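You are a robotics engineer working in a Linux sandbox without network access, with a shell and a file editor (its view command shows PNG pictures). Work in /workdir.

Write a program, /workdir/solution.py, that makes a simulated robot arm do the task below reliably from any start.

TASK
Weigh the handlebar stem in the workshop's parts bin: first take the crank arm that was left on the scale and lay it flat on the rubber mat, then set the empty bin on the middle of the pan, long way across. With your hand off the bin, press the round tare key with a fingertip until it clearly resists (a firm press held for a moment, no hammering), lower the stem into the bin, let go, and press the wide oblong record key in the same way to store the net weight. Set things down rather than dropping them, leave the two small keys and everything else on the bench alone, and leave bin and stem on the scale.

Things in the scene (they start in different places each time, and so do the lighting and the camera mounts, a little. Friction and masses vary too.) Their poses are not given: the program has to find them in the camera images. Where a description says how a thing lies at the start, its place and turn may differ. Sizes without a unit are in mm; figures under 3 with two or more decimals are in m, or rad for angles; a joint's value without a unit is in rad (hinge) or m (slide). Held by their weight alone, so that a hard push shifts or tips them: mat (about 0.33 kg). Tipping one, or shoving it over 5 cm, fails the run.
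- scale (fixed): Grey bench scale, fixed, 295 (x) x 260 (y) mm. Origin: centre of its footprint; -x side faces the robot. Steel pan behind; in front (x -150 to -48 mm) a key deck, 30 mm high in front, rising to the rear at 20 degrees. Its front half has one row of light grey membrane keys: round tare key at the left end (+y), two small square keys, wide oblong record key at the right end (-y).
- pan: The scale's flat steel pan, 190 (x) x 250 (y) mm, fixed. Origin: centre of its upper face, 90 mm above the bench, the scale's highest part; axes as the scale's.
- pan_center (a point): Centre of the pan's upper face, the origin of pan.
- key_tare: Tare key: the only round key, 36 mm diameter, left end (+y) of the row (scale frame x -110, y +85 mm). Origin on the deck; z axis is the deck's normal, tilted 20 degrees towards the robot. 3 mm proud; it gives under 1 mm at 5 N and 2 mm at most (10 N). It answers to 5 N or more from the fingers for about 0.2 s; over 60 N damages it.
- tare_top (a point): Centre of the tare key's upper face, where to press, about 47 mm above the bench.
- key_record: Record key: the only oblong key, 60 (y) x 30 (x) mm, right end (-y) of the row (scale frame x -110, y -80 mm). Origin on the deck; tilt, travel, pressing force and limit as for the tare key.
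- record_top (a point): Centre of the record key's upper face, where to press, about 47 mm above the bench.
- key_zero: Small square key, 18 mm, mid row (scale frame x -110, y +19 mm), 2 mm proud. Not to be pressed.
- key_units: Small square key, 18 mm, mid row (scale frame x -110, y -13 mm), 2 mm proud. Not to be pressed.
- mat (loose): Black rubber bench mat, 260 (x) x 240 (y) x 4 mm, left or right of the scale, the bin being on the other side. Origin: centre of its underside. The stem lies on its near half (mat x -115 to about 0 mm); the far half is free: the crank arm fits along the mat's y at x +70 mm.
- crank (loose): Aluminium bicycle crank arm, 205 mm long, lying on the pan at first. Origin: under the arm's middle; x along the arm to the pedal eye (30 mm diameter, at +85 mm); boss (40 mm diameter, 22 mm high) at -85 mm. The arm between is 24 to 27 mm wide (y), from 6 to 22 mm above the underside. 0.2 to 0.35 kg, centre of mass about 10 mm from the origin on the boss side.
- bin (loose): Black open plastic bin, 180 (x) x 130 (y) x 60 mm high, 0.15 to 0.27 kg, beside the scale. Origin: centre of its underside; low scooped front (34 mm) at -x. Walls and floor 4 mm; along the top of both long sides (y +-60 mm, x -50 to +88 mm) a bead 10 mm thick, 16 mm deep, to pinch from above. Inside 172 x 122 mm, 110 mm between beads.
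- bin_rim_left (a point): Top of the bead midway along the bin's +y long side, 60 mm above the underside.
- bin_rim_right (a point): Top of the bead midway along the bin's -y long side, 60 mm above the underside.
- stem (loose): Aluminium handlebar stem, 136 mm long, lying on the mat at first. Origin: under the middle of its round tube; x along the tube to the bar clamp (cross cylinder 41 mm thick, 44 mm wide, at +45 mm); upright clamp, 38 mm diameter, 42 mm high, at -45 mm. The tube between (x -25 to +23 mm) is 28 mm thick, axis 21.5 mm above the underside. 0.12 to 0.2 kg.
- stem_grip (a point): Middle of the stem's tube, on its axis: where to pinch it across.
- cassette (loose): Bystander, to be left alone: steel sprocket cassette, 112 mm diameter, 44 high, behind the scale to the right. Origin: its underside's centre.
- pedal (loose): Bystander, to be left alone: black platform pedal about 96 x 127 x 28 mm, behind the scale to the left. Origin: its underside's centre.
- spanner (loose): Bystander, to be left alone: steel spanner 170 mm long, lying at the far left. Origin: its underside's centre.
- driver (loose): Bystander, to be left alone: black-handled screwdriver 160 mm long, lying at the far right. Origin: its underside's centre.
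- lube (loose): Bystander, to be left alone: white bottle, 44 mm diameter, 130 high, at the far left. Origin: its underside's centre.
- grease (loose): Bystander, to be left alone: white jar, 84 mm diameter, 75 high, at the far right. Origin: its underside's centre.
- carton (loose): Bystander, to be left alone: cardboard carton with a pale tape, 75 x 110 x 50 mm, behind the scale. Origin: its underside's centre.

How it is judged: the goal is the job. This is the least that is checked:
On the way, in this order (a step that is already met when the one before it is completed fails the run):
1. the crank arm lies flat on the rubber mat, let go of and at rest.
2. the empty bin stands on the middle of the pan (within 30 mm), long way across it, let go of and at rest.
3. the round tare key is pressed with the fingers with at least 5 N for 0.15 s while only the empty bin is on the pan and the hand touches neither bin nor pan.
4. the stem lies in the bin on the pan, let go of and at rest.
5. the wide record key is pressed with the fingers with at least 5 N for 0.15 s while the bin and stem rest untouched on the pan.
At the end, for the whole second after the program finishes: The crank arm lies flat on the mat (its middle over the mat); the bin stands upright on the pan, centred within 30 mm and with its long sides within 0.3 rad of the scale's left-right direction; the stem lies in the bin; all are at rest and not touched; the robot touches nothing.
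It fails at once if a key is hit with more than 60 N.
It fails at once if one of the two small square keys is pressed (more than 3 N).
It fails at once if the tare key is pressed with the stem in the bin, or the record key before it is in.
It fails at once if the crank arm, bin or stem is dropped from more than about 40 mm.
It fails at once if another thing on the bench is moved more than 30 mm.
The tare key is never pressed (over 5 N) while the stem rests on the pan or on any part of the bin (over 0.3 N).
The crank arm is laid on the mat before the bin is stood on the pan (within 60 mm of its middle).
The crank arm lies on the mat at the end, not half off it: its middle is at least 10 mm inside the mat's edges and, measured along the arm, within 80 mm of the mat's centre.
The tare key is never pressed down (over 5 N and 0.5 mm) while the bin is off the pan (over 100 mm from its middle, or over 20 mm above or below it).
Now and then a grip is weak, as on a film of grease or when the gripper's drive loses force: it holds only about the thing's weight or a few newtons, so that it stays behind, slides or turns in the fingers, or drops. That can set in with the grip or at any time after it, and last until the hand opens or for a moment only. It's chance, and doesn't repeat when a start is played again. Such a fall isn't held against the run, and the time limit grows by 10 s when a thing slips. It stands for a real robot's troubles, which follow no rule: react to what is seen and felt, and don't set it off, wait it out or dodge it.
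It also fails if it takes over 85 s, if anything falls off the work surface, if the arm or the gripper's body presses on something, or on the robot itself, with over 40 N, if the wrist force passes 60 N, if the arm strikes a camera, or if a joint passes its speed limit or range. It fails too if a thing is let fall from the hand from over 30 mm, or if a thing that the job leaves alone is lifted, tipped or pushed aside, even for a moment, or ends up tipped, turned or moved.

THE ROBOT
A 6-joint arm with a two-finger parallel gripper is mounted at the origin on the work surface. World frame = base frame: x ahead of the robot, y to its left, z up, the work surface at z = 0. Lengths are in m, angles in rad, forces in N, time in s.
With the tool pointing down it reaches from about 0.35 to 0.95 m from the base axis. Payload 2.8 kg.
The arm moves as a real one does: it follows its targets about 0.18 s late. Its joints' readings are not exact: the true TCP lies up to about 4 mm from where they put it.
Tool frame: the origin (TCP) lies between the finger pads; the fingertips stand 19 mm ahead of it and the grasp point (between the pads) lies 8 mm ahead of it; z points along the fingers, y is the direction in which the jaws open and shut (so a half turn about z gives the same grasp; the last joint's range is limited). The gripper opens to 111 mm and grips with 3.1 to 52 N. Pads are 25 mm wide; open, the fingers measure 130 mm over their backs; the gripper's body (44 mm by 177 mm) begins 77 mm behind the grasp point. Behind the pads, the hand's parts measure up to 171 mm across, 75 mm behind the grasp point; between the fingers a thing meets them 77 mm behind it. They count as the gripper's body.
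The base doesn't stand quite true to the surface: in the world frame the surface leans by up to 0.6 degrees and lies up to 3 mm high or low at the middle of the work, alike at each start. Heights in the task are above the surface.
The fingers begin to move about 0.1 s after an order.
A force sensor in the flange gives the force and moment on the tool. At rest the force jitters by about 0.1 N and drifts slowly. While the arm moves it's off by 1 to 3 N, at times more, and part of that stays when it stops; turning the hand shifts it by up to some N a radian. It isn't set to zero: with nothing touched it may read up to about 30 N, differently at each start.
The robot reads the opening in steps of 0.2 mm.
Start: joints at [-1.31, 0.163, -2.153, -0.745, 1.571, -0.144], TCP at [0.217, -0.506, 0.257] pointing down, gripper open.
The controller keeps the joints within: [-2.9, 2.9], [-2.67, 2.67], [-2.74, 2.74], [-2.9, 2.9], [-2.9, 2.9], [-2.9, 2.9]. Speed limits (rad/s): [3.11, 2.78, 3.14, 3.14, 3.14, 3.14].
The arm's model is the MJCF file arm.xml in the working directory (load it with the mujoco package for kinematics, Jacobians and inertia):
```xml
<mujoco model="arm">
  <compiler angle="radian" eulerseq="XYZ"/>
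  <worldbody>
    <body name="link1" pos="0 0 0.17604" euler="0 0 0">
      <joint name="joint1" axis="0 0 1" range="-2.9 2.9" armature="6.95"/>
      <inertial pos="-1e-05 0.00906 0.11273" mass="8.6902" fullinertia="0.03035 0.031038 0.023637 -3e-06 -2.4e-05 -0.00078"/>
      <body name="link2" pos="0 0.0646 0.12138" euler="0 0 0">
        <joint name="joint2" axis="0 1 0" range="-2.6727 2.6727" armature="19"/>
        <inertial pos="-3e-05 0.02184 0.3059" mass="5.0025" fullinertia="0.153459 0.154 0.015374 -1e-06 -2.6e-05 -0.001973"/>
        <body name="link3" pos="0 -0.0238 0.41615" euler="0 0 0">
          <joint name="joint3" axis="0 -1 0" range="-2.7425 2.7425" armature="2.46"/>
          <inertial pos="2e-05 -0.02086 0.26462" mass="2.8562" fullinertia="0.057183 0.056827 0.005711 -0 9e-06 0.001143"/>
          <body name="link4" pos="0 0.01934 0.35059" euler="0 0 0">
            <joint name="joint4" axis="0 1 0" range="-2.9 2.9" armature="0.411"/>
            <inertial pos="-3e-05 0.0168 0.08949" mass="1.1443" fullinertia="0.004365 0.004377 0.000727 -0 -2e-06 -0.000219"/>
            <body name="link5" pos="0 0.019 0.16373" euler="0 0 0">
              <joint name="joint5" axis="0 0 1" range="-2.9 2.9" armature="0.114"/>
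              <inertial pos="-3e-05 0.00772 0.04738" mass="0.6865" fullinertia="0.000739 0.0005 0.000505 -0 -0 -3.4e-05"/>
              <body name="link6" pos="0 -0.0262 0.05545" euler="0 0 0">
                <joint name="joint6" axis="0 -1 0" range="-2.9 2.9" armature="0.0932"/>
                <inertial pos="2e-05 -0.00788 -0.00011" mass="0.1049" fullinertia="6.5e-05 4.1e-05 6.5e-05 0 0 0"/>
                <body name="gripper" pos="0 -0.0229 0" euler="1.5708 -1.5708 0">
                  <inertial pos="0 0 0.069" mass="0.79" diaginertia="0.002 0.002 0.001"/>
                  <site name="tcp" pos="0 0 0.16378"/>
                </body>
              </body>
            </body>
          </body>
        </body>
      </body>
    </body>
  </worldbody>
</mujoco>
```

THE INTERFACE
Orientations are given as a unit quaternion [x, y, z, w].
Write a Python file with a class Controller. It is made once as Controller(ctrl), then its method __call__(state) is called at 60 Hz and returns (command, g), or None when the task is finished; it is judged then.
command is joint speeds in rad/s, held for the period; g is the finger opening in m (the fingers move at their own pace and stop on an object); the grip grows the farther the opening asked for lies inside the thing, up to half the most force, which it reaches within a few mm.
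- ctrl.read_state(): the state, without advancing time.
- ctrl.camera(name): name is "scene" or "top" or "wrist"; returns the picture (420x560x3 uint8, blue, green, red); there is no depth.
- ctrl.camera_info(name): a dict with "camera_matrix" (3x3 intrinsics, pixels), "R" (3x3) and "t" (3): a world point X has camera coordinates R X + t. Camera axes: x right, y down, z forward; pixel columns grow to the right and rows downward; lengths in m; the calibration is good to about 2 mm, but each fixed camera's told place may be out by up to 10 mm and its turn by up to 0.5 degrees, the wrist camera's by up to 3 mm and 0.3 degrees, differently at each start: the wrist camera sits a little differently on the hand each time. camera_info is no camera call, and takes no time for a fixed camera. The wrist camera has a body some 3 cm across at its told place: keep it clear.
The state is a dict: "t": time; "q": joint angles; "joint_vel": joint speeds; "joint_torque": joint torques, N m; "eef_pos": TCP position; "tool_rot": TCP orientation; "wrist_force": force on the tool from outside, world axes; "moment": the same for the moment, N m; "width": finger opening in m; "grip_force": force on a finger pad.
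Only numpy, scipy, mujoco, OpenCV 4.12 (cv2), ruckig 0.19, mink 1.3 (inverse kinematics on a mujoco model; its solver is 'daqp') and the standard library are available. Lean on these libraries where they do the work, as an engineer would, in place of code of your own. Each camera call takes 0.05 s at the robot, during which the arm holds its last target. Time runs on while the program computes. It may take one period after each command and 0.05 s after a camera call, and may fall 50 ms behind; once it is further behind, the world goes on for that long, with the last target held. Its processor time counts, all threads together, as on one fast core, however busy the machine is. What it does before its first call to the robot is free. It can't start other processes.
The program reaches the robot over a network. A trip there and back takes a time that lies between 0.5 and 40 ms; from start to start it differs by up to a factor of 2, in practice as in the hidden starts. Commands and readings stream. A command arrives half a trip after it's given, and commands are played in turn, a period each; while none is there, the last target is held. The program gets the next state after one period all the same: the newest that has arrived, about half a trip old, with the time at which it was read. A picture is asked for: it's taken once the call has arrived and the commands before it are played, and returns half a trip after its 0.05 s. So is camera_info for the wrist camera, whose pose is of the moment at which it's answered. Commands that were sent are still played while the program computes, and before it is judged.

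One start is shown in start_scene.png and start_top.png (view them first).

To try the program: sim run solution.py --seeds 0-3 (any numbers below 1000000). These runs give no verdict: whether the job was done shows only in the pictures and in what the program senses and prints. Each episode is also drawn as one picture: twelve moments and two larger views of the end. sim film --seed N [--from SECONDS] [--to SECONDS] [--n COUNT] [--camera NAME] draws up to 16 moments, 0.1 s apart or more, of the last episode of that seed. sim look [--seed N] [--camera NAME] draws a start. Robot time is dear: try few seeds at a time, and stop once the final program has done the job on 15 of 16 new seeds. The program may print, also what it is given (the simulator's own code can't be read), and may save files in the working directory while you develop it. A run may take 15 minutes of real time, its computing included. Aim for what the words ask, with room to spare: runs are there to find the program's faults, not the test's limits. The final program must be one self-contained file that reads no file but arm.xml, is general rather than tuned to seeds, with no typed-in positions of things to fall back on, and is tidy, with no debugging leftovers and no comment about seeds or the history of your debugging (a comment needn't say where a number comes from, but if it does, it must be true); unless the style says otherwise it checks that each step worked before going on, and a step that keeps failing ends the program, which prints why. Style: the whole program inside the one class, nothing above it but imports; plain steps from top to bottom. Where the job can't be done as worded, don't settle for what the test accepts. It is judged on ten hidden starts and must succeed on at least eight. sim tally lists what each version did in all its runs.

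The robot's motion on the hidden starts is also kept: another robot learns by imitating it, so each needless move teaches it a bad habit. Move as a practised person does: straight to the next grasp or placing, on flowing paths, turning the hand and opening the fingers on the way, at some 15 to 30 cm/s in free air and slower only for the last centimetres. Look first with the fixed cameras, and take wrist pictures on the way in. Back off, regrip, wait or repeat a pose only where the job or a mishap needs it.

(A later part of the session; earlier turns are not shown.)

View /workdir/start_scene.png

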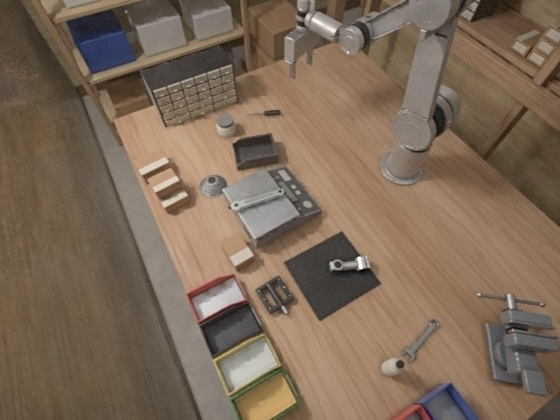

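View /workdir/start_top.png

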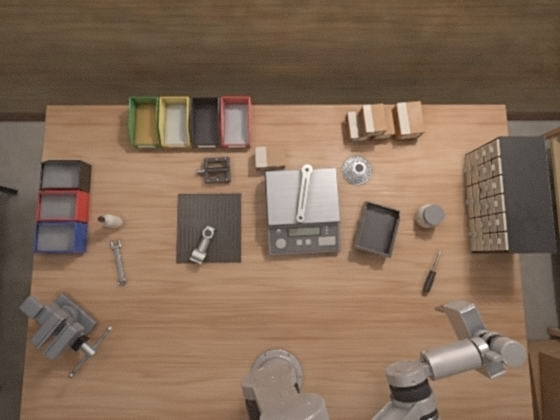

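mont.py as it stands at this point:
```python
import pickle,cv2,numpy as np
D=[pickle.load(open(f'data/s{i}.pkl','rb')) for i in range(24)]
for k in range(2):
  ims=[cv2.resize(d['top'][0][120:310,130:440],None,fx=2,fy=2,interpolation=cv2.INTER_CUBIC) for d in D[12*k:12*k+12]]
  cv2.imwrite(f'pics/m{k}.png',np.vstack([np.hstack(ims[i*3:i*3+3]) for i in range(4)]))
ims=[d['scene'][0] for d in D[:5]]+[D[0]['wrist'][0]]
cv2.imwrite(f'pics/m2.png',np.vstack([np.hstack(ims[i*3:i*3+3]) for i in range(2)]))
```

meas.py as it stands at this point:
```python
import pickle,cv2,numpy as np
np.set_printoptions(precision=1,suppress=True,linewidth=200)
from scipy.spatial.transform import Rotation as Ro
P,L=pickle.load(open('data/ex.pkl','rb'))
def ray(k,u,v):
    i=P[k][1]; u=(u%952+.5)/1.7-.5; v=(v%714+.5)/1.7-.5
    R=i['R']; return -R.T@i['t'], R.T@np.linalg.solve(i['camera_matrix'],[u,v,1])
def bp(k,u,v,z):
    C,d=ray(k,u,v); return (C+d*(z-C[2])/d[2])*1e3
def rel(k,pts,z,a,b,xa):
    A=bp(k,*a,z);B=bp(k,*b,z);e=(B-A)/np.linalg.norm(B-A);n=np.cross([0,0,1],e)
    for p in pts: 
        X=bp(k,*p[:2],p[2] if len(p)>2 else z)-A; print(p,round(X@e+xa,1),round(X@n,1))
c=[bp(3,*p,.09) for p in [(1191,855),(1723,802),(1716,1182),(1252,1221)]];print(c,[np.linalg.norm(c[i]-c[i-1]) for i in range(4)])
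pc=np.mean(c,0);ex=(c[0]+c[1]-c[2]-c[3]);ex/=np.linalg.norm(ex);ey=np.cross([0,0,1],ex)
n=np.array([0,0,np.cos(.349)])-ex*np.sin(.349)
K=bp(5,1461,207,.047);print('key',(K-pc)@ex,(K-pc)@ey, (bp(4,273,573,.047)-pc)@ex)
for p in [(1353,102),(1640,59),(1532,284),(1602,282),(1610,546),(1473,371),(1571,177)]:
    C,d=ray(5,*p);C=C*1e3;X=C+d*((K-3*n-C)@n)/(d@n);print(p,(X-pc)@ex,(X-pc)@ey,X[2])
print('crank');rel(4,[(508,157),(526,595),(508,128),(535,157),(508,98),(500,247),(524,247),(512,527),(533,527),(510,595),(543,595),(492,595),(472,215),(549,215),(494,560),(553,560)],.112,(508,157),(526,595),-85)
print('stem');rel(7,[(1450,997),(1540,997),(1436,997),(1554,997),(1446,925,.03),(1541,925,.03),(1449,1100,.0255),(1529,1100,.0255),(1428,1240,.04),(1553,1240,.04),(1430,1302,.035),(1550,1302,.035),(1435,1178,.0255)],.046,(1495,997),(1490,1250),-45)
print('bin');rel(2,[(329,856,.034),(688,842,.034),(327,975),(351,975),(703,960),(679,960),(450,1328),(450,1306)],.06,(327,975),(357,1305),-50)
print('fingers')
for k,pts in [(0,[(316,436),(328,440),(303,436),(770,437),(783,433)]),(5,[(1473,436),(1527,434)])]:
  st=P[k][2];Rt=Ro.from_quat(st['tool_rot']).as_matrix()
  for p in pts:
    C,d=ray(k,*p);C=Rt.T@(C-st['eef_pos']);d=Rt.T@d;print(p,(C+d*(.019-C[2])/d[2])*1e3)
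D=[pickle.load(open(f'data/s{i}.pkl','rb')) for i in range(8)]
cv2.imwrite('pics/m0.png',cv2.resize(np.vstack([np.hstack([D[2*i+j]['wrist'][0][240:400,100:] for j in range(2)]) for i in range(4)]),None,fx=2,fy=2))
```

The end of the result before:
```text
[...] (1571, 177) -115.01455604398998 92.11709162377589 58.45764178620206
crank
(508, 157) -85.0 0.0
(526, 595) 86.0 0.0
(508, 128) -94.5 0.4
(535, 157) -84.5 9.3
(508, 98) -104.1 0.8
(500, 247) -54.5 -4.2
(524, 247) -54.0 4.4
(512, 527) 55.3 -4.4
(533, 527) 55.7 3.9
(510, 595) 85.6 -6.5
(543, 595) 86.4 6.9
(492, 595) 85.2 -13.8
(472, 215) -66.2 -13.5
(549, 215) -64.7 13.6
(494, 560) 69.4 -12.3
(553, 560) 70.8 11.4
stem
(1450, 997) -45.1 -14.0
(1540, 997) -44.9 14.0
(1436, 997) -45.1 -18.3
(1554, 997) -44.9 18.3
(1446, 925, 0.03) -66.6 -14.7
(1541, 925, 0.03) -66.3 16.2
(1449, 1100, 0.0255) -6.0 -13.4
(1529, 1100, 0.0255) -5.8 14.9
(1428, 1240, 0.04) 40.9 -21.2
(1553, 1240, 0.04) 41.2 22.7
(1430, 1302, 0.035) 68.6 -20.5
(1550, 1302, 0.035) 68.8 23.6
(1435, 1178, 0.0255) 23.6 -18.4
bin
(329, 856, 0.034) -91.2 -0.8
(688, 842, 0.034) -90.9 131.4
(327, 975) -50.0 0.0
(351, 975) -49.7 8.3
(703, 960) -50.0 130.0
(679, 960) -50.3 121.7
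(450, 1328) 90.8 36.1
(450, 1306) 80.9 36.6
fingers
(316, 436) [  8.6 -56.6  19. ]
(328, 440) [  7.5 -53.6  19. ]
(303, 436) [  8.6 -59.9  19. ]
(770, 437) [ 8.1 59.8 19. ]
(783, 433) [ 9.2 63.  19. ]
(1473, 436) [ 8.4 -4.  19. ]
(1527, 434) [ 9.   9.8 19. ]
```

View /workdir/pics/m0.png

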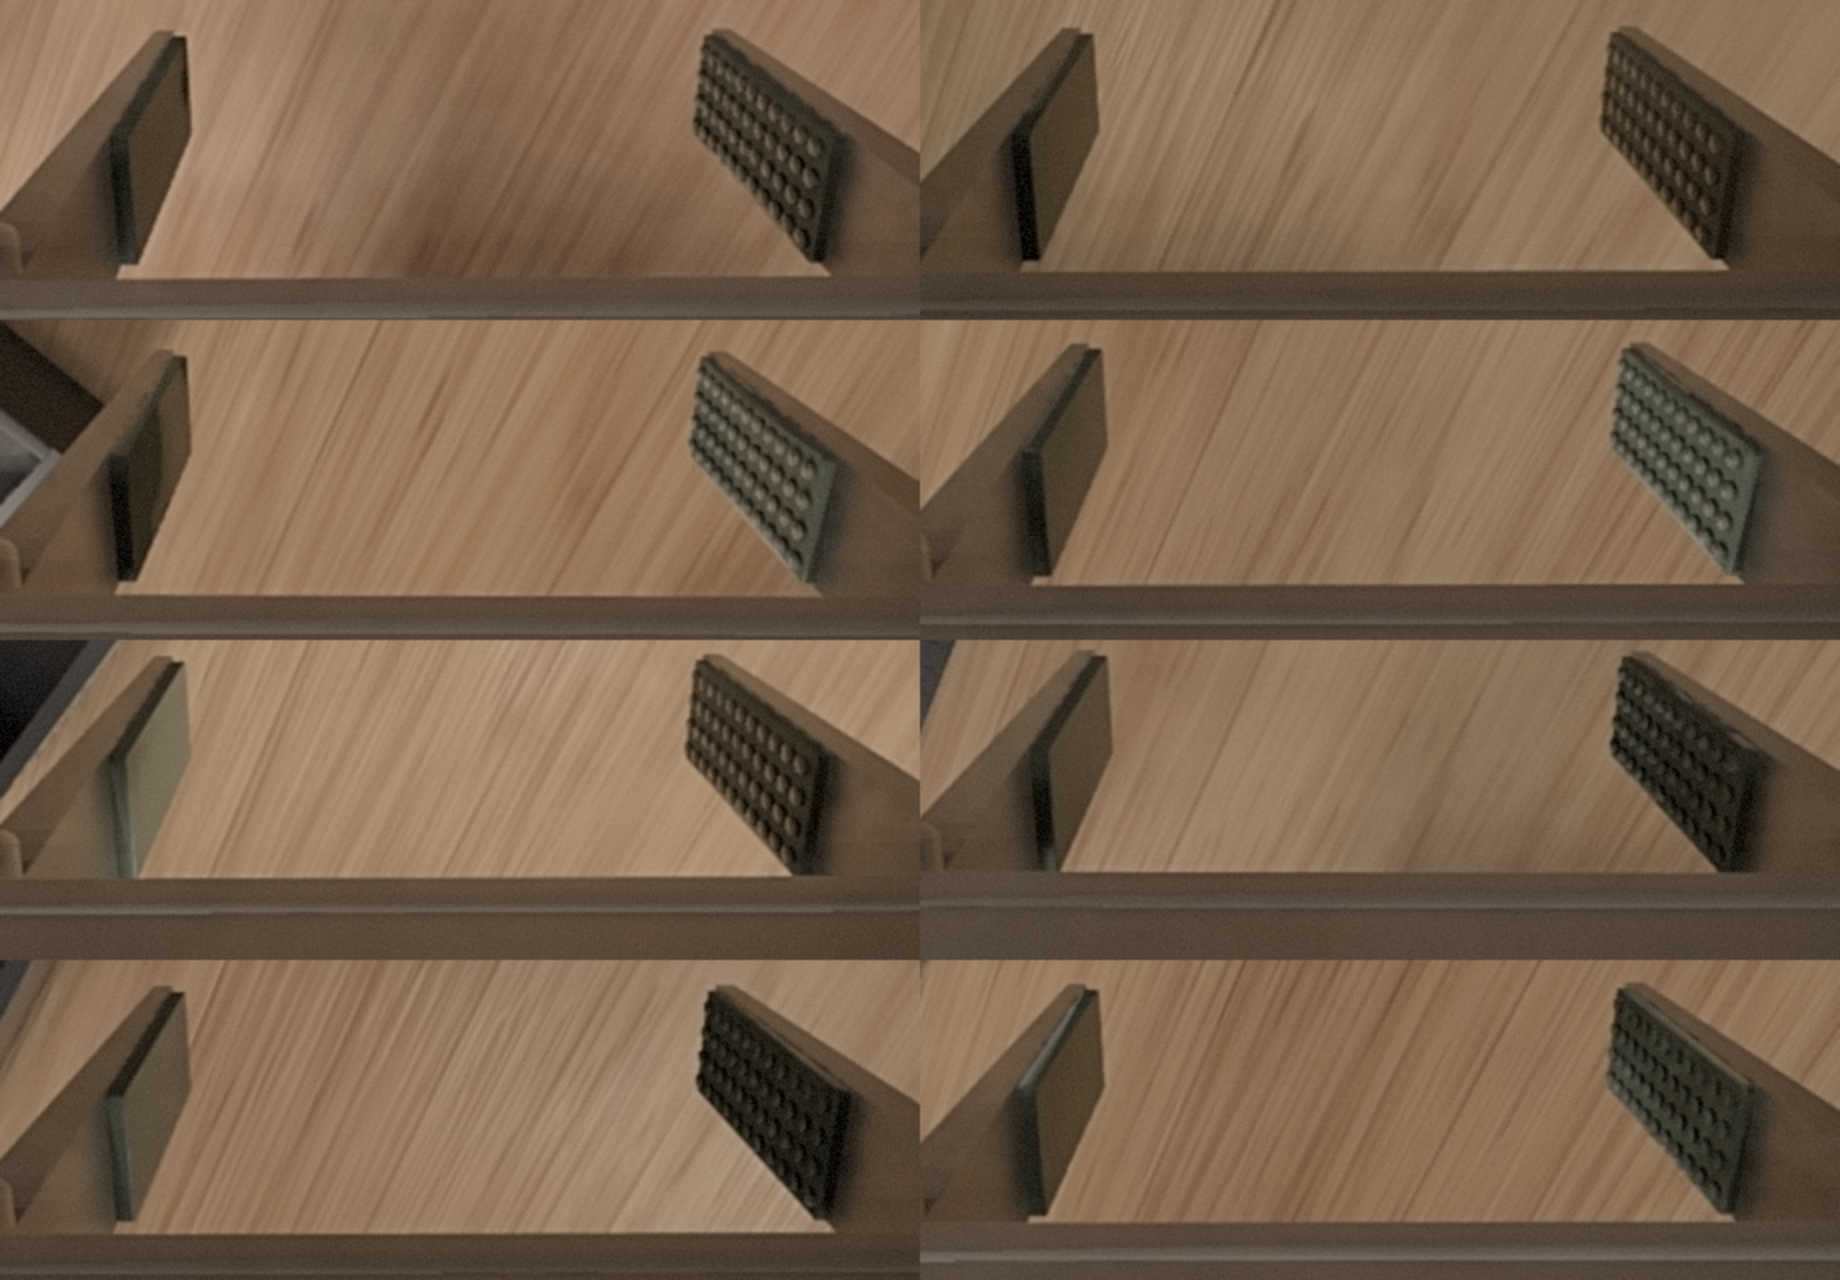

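```bash
cd /workdir; cat > vision.part <<'E'
    # ------------------------------------------------------------------ seeing

    def edge_models(self):
        """Per thing, points on its visible edges: rows of position, tangent, kind."""
        ANY, LIGHT, DARK = 0, 1, 2  # how the left of the edge looks against its right

        def line(corners, kind, step):
            rows = []
            corners = np.array(corners, float)
            for a, b in zip(corners, corners[1:]):
                length = np.linalg.norm(b - a)
                count = max(1, round(length / step))
                rows += [[*(a + (b - a) * (i + .5) / count) / 1000, *(b - a) / length, kind]
                         for i in range(count)]
            return rows

        def box(x0, x1, y0, y1, z, kind, step):
            return line([(x0, y0, z), (x1, y0, z), (x1, y1, z), (x0, y1, z), (x0, y0, z)], kind, step)

        def ring(x, y, z, radius, kind, count, start=0., sweep=2 * np.pi):
            angles = start + sweep * (np.arange(count) + .5) / count
            return [[(x + radius * c) / 1000, (y + radius * s) / 1000, z / 1000, -s, c, 0, kind]
                    for c, s in zip(np.cos(angles), np.sin(angles))]

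        def both_sides(corners, kind, step):
            return line(corners, kind, step) + line([(x, -y, z) for x, y, z in corners[::-1]], kind, step)

        deck = np.array(ring(0, 85, 0, 18, LIGHT, 14) + box(-15, 15, -110, -50, 0, LIGHT, 10)
                        + box(-9, 9, 10, 28, -1, LIGHT, 9) + box(-9, 9, -22, -4, -1, LIGHT, 9))
        slope = Rotation.from_euler("y", -self.DECK_SLOPE).as_matrix()
        deck[:, :3] = deck[:, :3] @ slope.T + self.KEYS["tare"] * [1, 0, 1]
        deck[:, 3:6] = deck[:, 3:6] @ slope.T
        models = {
            "scale": deck.tolist() + box(-50, 140, -125, 125, 90, ANY, 12)
            + line([(-150, 125, 30), (-150, -125, 30)], ANY, 25),
            "mat": box(-130, 130, -120, 120, 4, DARK, 14),
            "crank": ring(-85, 0, 22, 19.5, ANY, 14, .8, 2 * np.pi - 1.6)
            + ring(85, 0, 22, 14.5, ANY, 10, -2.1, 4.2) + ring(85, 0, 22, 6.8, DARK, 10)
            + line([(-94, 0, 22), (-85, -9, 22), (-76, 0, 22), (-85, 9, 22), (-94, 0, 22)], DARK, 4.5)
            + both_sides([(-66, -13.5, 19), (70, -12, 19)], ANY, 7)
            + both_sides([(-54, -4.3, 22), (54, -4.3, 22)], ANY, 18),
            "bin": both_sides([(-90, 0, 34), (-90, -65, 34), (-50, -65, 60), (90, -65, 60), (90, 0, 60)], DARK, 8)
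            + both_sides([(-50, -56, 60), (80, -56, 60), (80, 0, 60)], ANY, 12),
            "stem": ring(-45, 0, 42, 14, DARK, 16) + ring(-45, 0, 42, 18.5, LIGHT, 5, .9, 1.4)
            + ring(-45, 0, 42, 18.5, LIGHT, 5, -2.3, 1.4)
            + both_sides([(-25, -14, 21.5), (22, -14, 21.5)], LIGHT, 6)
            + both_sides([(27, -22, 30), (45, -22, 38), (66, -22, 30)], LIGHT, 7)
            + line([(68, -20, 28), (68, 20, 28)], LIGHT, 7)
            + line([(-67, 14, 26), (-67, -14, 26)], LIGHT, 7),
        }
        return {name: np.array(rows) for name, rows in models.items()}

    def picture(self, camera):
        """Take a picture; keep its brightness and redness, their gradients and the camera's pose."""
        info = self.ctrl.camera_info(camera)
        blue, green, red = cv2.split(self.ctrl.camera(camera).astype(np.float32))
        total = blue + green + red + 60
        shade = cv2.GaussianBlur(cv2.merge([cv2.log(total), 4 * (red - blue) / total]), (0, 0), .7)
        K, R, t = (np.array(info[key]) for key in ("camera_matrix", "R", "t"))
        view = {"P": K @ np.c_[R, t], "eye": -R.T @ t, "focal": K[0, 0], "shade": shade,
                "slopes": self.gradients(shade), "free": np.ones(total.shape, np.uint8)}
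        if camera == "wrist":
            view["free"][345:] = 0
            for side in (-1, 1):
                finger = np.array([(x, side * (self.state["width"] / 2 + y), z) for x in (-.016, .016)
                                   for y, z in ((-.005, .02), (.012, .02), (-.005, -.06), (.024, -.06))])
                outline = cv2.convexHull(self.project(self.hand_to_pixels, finger).astype(np.int32))
                cv2.fillConvexPoly(view["free"], outline, 0)
        return view

    def locate(self, name, view, centre, reach, yaws, cell, freedom):
        """Pose and score (0 to 1) of the best match within `reach` (x, y) of `centre`."""
        fits = [self.fit(name, view, pose, cell, freedom)
                for pose in self.search(name, view, centre, reach, yaws, cell)]
        return max(fits, key=lambda fit: fit[1])

    def search(self, name, view, centre, reach, yaws, cell):
        """Slide the edge model over a plan view of the picture; return a few likely poses."""
        model = self.models[name]
        level = centre[2] + np.median(model[:, 2])
        span = np.ceil(np.broadcast_to(reach, 2) / cell).astype(int)
        border = int(1.4 * np.linalg.norm(model[:, :2], axis=1).max() / cell) + 2
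        corner = centre[:2] - (span + border) * cell
        warp = view["P"] @ [[cell, 0, corner[0]], [0, cell, corner[1]], [0, 0, level], [0, 0, 1]]
        size = tuple(int(n) for n in 2 * (span + border) + 1)
        blur = max(.1, .3 * cell * view["focal"] / (view["eye"][2] - level))
        flags = cv2.INTER_LINEAR | cv2.WARP_INVERSE_MAP
        plan = cv2.warpPerspective(cv2.GaussianBlur(view["shade"], (0, 0), blur), warp, size,
                                   flags=flags, borderMode=cv2.BORDER_REPLICATE)
        free = cv2.warpPerspective(view["free"], warp, size, flags=flags)
        slopes = [slope * free for slope in cv2.split(self.gradients(plan))]
        maps, found = {}, []
        columns, rows = 2 * span + 1
        for yaw in yaws:
            rays = self.to_world(np.r_[centre[:3], yaw, 0, 0], model[:, :3]) - view["eye"]
            spots = view["eye"][:2] + rays[:, :2] * (level - view["eye"][2]) / rays[:, 2:]
            spots = np.clip(np.rint((spots - centre[:2]) / cell).astype(int) + border, 0, 2 * border)
            sectors = np.rint((np.arctan2(model[:, 4], model[:, 3]) + yaw) * 8 / np.pi + 4) % 16
            votes = np.zeros((rows, columns), np.float32)
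            for (u, v), sector, kind in zip(spots.tolist(), sectors.tolist(), model[:, 6].tolist()):
                if (sector, kind) not in maps:
                    angle = sector * np.pi / 8
                    edge = self.edge_strength(slopes, math.cos(angle), math.sin(angle), kind)
                    edge = edge / (edge + .03)
                    maps[sector, kind] = edge + cv2.dilate(edge, None)
                votes += maps[sector, kind][v:v + rows, u:u + columns]
            _, best, _, at = cv2.minMaxLoc(votes)
            found.append((best, np.r_[centre[:2] + (at - span) * cell, centre[2], yaw, 0, 0]))
        poses = []
        for _, pose in sorted(found, key=lambda match: -match[0]):
            if len(poses) < 3 and all(math.dist(pose[:2], other[:2]) > .02 or math.cos(pose[3] - other[3]) < .9
                                      for other in poses):
                poses.append(pose)
        return poses

    def fit(self, name, view, start, cell, freedom):
        """Pull the model onto the nearest edges; `freedom` is how far each coordinate may stray."""
        model, pose = self.models[name], start.copy()
        first = max(2., 1.5 * cell * view["focal"] / math.dist(view["eye"], start[:3]))
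        for radius in (first, first, (first + 2) / 2, 2., 2., 1.5):
            world = self.to_world(pose, model[:, :3])
            pixels = self.project(view["P"], world)
            along = self.project(view["P"], self.to_world(pose, model[:, :3] + 1e-3 * model[:, 3:6])) - pixels
            normal = np.c_[along[:, 1], -along[:, 0]] / np.linalg.norm(along, axis=1)[:, None]
            offsets = np.linspace(-radius, radius, 21)
            probes = (pixels[:, None] + offsets[:, None] * normal[:, None]).astype(np.float32)
            seen = cv2.remap(view["free"], probes, None, cv2.INTER_NEAREST).all(axis=1)
            slopes = cv2.split(cv2.remap(view["slopes"], probes, None, cv2.INTER_CUBIC))
            edge = self.edge_strength(slopes, normal[:, :1], normal[:, 1:], model[:, 6:])
            miss, peak = offsets[edge.argmax(axis=1)], edge.max(axis=1)
            weight = seen * (abs(miss) < radius) * peak / (peak + .02) / (1 + (1.5 * miss / radius) ** 4)
            moved = [self.project(view["P"], self.to_world(pose + nudge, model[:, :3])) for nudge in 1e-4 * np.eye(6)]
            jacobian = ((np.array(moved) - pixels) * normal).sum(axis=2).T / 1e-4
            prior = 1 / np.maximum(freedom, 1e-6) ** 2
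            pose += np.linalg.solve(jacobian.T @ (weight[:, None] * jacobian) + np.diag(prior),
                                    jacobian.T @ (weight * miss) + prior * (start - pose))
        return pose, weight.sum() / max(seen.sum(), .6 * len(model))

    @staticmethod
    def gradients(shade):
        return cv2.merge([cv2.Sobel(shade, -1, 1, 0, scale=1 / 8), cv2.Sobel(shade, -1, 0, 1, scale=1 / 8)])

    @staticmethod
    def edge_strength(slopes, nx, ny, kind):
        """Contrast of the given kind across the normal, less the contrast along the edge."""
        light_x, red_x, light_y, red_y = slopes
        light, red = light_x * nx + light_y * ny, red_x * nx + red_y * ny
        across = (kind == 0) * (abs(light) + abs(red)) + (kind == 1) * light - (kind == 2) * (light + red)
        return np.maximum(across - abs(light_x * ny - light_y * nx), 0)

    @staticmethod
    def project(matrix, points):
        rays = points @ matrix[:, :3].T + matrix[:, 3]
        return rays[:, :2] / rays[:, 2:]

    @staticmethod
    def to_world(pose, points):
        return np.asarray(points) @ Rotation.from_euler("ZYX", pose[3:]).as_matrix().T + pose[:3]

    @staticmethod
    def to_local(pose, points):
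        return (points - pose[:3]) @ Rotation.from_euler("ZYX", pose[3:]).as_matrix()
E
cat > vt.py <<'E'
import pickle,cv2,numpy as np,math,time
from scipy.spatial.transform import Rotation
cv2.setNumThreads(1)
np.set_printoptions(precision=4,suppress=True,linewidth=200)
exec("class V:\n    DECK_SLOPE=np.radians(20)\n    KEYS={'tare':np.array([-.111,.085,.0475])}\n"+open('vision.part').read())
class Fake:
    def camera(s,n): return s.d[n][0]
    def camera_info(s,n): return s.d[n][1]
v=V(); v.ctrl=Fake(); v.models=v.edge_models()
def draw(im,view,ps,k):
    im=cv2.resize(im,None,fx=k,fy=k,interpolation=cv2.INTER_CUBIC)
    for n,p in ps.items():
        for u in v.project(view['P'],v.to_world(p,v.models[n][:,:3])): cv2.circle(im,tuple(np.rint((u+.5)*k-.5).astype(int).tolist()),1,(0,255,0) if n in('scale','mat') else (0,0,255),-1)
    return im
F=np.array([.05,.05,0,.5,0,0]); ims=[]
for s in range(24):
    v.ctrl.d=d=pickle.load(open(f'data/s{s}.pkl','rb')); t=time.process_time()
    w=v.picture('top'); r={}
    r['scale']=v.locate('scale',w,np.array([.6,0,0]),(.2,.3),np.arange(-.5,.51,.05),.005,F); sc=r['scale'][0]
    r['mat']=v.locate('mat',w,sc,(.2,.55),np.arange(-.6,.61,.06),.006,F); m=r['mat'][0]
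    side=np.sign(sc[1]-m[1])
    r['bin']=v.locate('bin',w,sc[:3]+[0,side*.38,0],(.2,.19),np.arange(0,6.28,.08),.005,F)
    r['crank']=v.locate('crank',w,v.to_world(sc,[.045,0,.09]),.08,np.arange(0,6.28,.06),.003,F)
    r['stem']=v.locate('stem',w,m[:3]+[0,0,.004],.12,np.arange(0,6.28,.09),.003,F)
    print(s,round(time.process_time()-t,2),*[f'{n} {p[0]:.3f} {p[1]:.3f} {p[3]:.2f} ({q:.2f})' for n,(p,q) in r.items()], v.to_local(m,r['stem'][0][:3])[:2])
    ims.append(draw(d['top'][0],w,{n:p[0] for n,p in r.items()},2)[270:600,230:870])
    if s==0: r0=r
for k in range(2): cv2.imwrite(f'pics/m{k}.png',np.vstack([np.hstack(ims[12*k+i*3:12*k+i*3+3]) for i in range(4)]))
P,L=pickle.load(open('data/ex.pkl','rb')); ims=[]
i,st=P[0][1:3]; Rt=Rotation.from_quat(st['tool_rot']).as_matrix(); v.hand_to_pixels=i['camera_matrix']@np.c_[i['R']@Rt,i['R']@st['eef_pos']+i['t']]
for k,ns in [(1,['bin']),(2,['bin']),(3,['scale','crank']),(4,['scale','crank']),(5,['scale']),(6,['mat','stem']),(7,['stem'])]:
    v.ctrl.d={'wrist':P[k]}; v.state=P[k][2]; t=time.process_time(); w=v.picture('wrist'); ps={}
    for n in ns:
        p=r0[n][0]; ys=p[3]+np.arange(-.06,.07,.03)
        if n not in('scale','mat'): ys=np.r_[ys,ys+np.pi]
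        ps[n],q=v.locate(n,w,p,.03,ys,.003,np.array([.05,.05,.005,.5,0,0])); print(k,n,ps[n],round(q,2),ps[n]-p,round(time.process_time()-t,3))
    im=P[k][0].copy(); im[w['free']==0,0]=150
    ims.append(draw(im,w,ps,1.2))
cv2.imwrite('pics/m2.png',np.vstack([np.hstack(ims[1:4]),np.hstack(ims[4:7])]))
E
OMP_NUM_THREADS=1 python vt.py
```

View /workdir/pics/m1.png

View /workdir/pics/m2.png

```text
0 0.18 scale 0.536 0.041 0.08 (0.73) mat 0.469 0.357 -0.10 (0.89) bin 0.489 -0.369 3.31 (0.54) crank 0.568 0.052 3.58 (0.81) stem 0.432 0.417 2.83 (0.67) [-0.0438  0.056 ]
1 0.17 scale 0.613 0.122 -0.04 (0.78) mat 0.566 -0.249 0.09 (0.76) bin 0.426 0.399 6.20 (0.48) crank 0.669 0.114 2.74 (0.66) stem 0.539 -0.246 0.63 (0.66) [-0.0263  0.0054]
2 0.17 scale 0.543 -0.064 -0.01 (0.69) mat 0.468 0.272 -0.08 (0.90) bin 0.427 -0.314 2.78 (0.61) crank 0.594 -0.069 3.59 (0.76) stem 0.432 0.306 4.13 (0.50) [-0.0377  0.0316]
3 0.17 scale 0.596 0.046 -0.01 (0.75) mat 0.534 -0.302 0.02 (0.92) bin 0.390 0.434 2.88 (0.54) crank 0.645 0.053 2.91 (0.75) stem 0.552 -0.312 2.30 (0.67) [ 0.018  -0.0107]
4 0.17 scale 0.568 -0.074 -0.02 (0.74) mat 0.534 0.241 -0.09 (0.62) bin 0.406 -0.393 2.90 (0.42) crank 0.624 -0.061 3.59 (0.82) stem 0.540 0.276 3.41 (0.70) [0.0027 0.0358]
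5 0.17 scale 0.596 0.024 -0.02 (0.71) mat 0.494 -0.343 -0.05 (0.83) bin 0.421 0.363 5.92 (0.54) crank 0.657 0.033 3.01 (0.72) stem 0.477 -0.318 1.60 (0.57) [-0.018   0.0244]
6 0.17 scale 0.566 -0.001 -0.11 (0.72) mat 0.524 0.376 -0.02 (0.73) bin 0.451 -0.359 3.00 (0.57) crank 0.630 0.002 2.58 (0.69) stem 0.463 0.393 3.25 (0.64) [-0.0619  0.0158]
7 0.17 scale 0.584 0.024 -0.06 (0.71) mat 0.520 -0.295 -0.05 (0.86) bin 0.482 0.292 3.41 (0.59) crank 0.628 0.023 3.58 (0.79) stem 0.571 -0.272 1.91 (0.71) [0.0506 0.0261]
8 0.17 scale 0.541 -0.114 -0.08 (0.73) mat 0.477 0.275 0.06 (0.78) bin 0.408 -0.381 3.03 (0.43) crank 0.579 -0.108 2.82 (0.79) stem 0.489 0.306 4.82 (0.72) [0.0139 0.0302]
9 0.17 scale 0.587 0.027 -0.12 (0.76) mat 0.541 -0.307 0.05 (0.87) bin 0.481 0.387 3.47 (0.58) crank 0.644 0.034 2.84 (0.65) stem 0.491 -0.356 2.26 (0.56) [-0.0526 -0.0471]
10 0.17 scale 0.585 0.020 0.02 (0.75) mat 0.533 0.329 -0.07 (0.80) bin 0.453 -0.353 3.41 (0.52) crank 0.640 0.029 2.81 (0.72) stem 0.583 0.323 1.23 (0.71) [ 0.0506 -0.0028]
11 0.17 scale 0.537 -0.098 0.04 (0.77) mat 0.457 0.260 -0.09 (0.67) bin 0.550 -0.394 2.81 (0.42) crank 0.578 -0.107 3.35 (0.70) stem 0.471 0.260 3.75 (0.73) [0.0141 0.0011]
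12 0.17 scale 0.555 -0.033 -0.10 (0.77) mat 0.476 -0.352 -0.07 (0.89) bin 0.415 0.462 2.83 (0.52) crank 0.593 -0.039 3.01 (0.79) stem 0.480 -0.324 2.65 (0.65) [0.0019 0.0281]
13 0.17 scale 0.566 -0.128 -0.10 (0.75) mat 0.468 -0.445 -0.05 (0.87) bin 0.450 0.432 5.86 (0.53) crank 0.611 -0.123 3.06 (0.75) stem 0.402 -0.430 2.83 (0.69) [-0.0668  0.0116]
14 0.16 scale 0.547 0.049 0.04 (0.75) mat 0.496 -0.321 0.08 (0.89) bin 0.435 0.423 3.32 (0.53) crank 0.602 0.048 2.91 (0.67) stem 0.470 -0.398 3.26 (0.73) [-0.0316 -0.0753]
15 0.16 scale 0.594 0.005 0.01 (0.79) mat 0.527 0.344 -0.09 (0.86) bin 0.406 -0.355 6.15 (0.48) crank 0.655 -0.009 3.04 (0.67) stem 0.462 0.352 2.87 (0.63) [-0.0655  0.0018]
16 0.17 scale 0.597 -0.118 -0.08 (0.72) mat 0.532 -0.464 -0.03 (0.80) bin 0.417 0.329 3.43 (0.51) crank 0.651 -0.108 3.22 (0.76) stem 0.465 -0.465 3.59 (0.65) [-0.0668 -0.0031]
17 0.17 scale 0.533 -0.014 -0.09 (0.66) mat 0.512 0.340 -0.03 (0.86) bin 0.475 -0.332 3.23 (0.52) crank 0.595 -0.011 3.10 (0.76) stem 0.510 0.363 3.07 (0.68) [-0.0028  0.0231]
18 0.17 scale 0.572 -0.039 0.10 (0.73) mat 0.554 -0.370 -0.09 (0.82) bin 0.521 0.380 0.05 (0.52) crank 0.629 -0.020 3.47 (0.73) stem 0.468 -0.381 1.61 (0.71) [-0.0839 -0.0187]
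19 0.17 scale 0.610 -0.051 -0.02 (0.72) mat 0.528 -0.425 -0.08 (0.87) bin 0.411 0.411 4.76 (0.30) crank 0.659 -0.044 3.06 (0.82) stem 0.485 -0.424 2.25 (0.55) [-0.0426 -0.0028]
20 0.16 scale 0.576 -0.048 -0.04 (0.70) mat 0.518 -0.431 0.01 (0.84) bin 0.471 0.262 3.54 (0.50) crank 0.611 -0.063 3.41 (0.74) stem 0.450 -0.438 3.12 (0.54) [-0.0679 -0.0066]
21 0.16 scale 0.582 0.056 0.12 (0.71) mat 0.532 0.436 -0.08 (0.88) bin 0.397 -0.248 2.84 (0.59) crank 0.619 0.072 2.99 (0.68) stem 0.467 0.459 2.99 (0.47) [-0.066   0.0185]
22 0.17 scale 0.572 0.002 -0.01 (0.74) mat 0.509 -0.338 0.03 (0.87) bin 0.417 0.252 3.41 (0.56) crank 0.614 -0.006 3.06 (0.75) stem 0.442 -0.345 3.06 (0.69) [-0.067  -0.0057]
23 0.17 scale 0.561 -0.006 -0.11 (0.76) mat 0.516 0.355 -0.08 (0.87) bin 0.384 -0.377 2.91 (0.52) crank 0.605 -0.017 3.07 (0.84) stem 0.542 0.383 3.11 (0.68) [0.0237 0.03  ]
1 bin [ 0.4872 -0.3721  0.0025  3.3259  0.      0.    ] 0.78 [-0.0015 -0.0026  0.0025  0.0143  0.      0.    ] 0.015
2 bin [ 0.4878 -0.3726  0.0023  3.3292  0.      0.    ] 0.64 [-0.0009 -0.0031  0.0023  0.0177  0.      0.    ] 0.014
3 scale [ 0.5329  0.0386  0.0017  0.0903 -0.     -0.    ] 0.7 [-0.0031 -0.0029  0.0017  0.0092 -0.     -0.    ] 0.013
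3 crank [ 0.5629  0.0485  0.0909  3.5954  0.     -0.    ] 0.84 [-0.0053 -0.0033  0.0009  0.0145  0.     -0.    ] 0.025
4 scale [ 0.5339  0.0372  0.001   0.0898 -0.     -0.    ] 0.61 [-0.002  -0.0043  0.001   0.0088 -0.     -0.    ] 0.013
4 crank [ 0.564   0.0469  0.0899  3.5955 -0.     -0.    ] 0.85 [-0.0042 -0.0048 -0.0001  0.0146 -0.     -0.    ] 0.025
5 scale [ 0.5335  0.0388  0.0008  0.0965 -0.     -0.    ] 0.46 [-0.0024 -0.0027  0.0008  0.0154 -0.     -0.    ] 0.013
6 mat [ 0.4645  0.3538 -0.0031 -0.094  -0.      0.    ] 0.89 [-0.0048 -0.0027 -0.0031  0.0094 -0.      0.    ] 0.009
6 stem [0.427  0.4145 0.0054 2.8598 0.     0.    ] 0.85 [-0.0046 -0.0022  0.0014  0.0328  0.      0.    ] 0.018
7 stem [0.4266 0.4147 0.0033 2.8587 0.     0.    ] 0.62 [-0.005  -0.002  -0.0007  0.0318  0.      0.    ] 0.012
```

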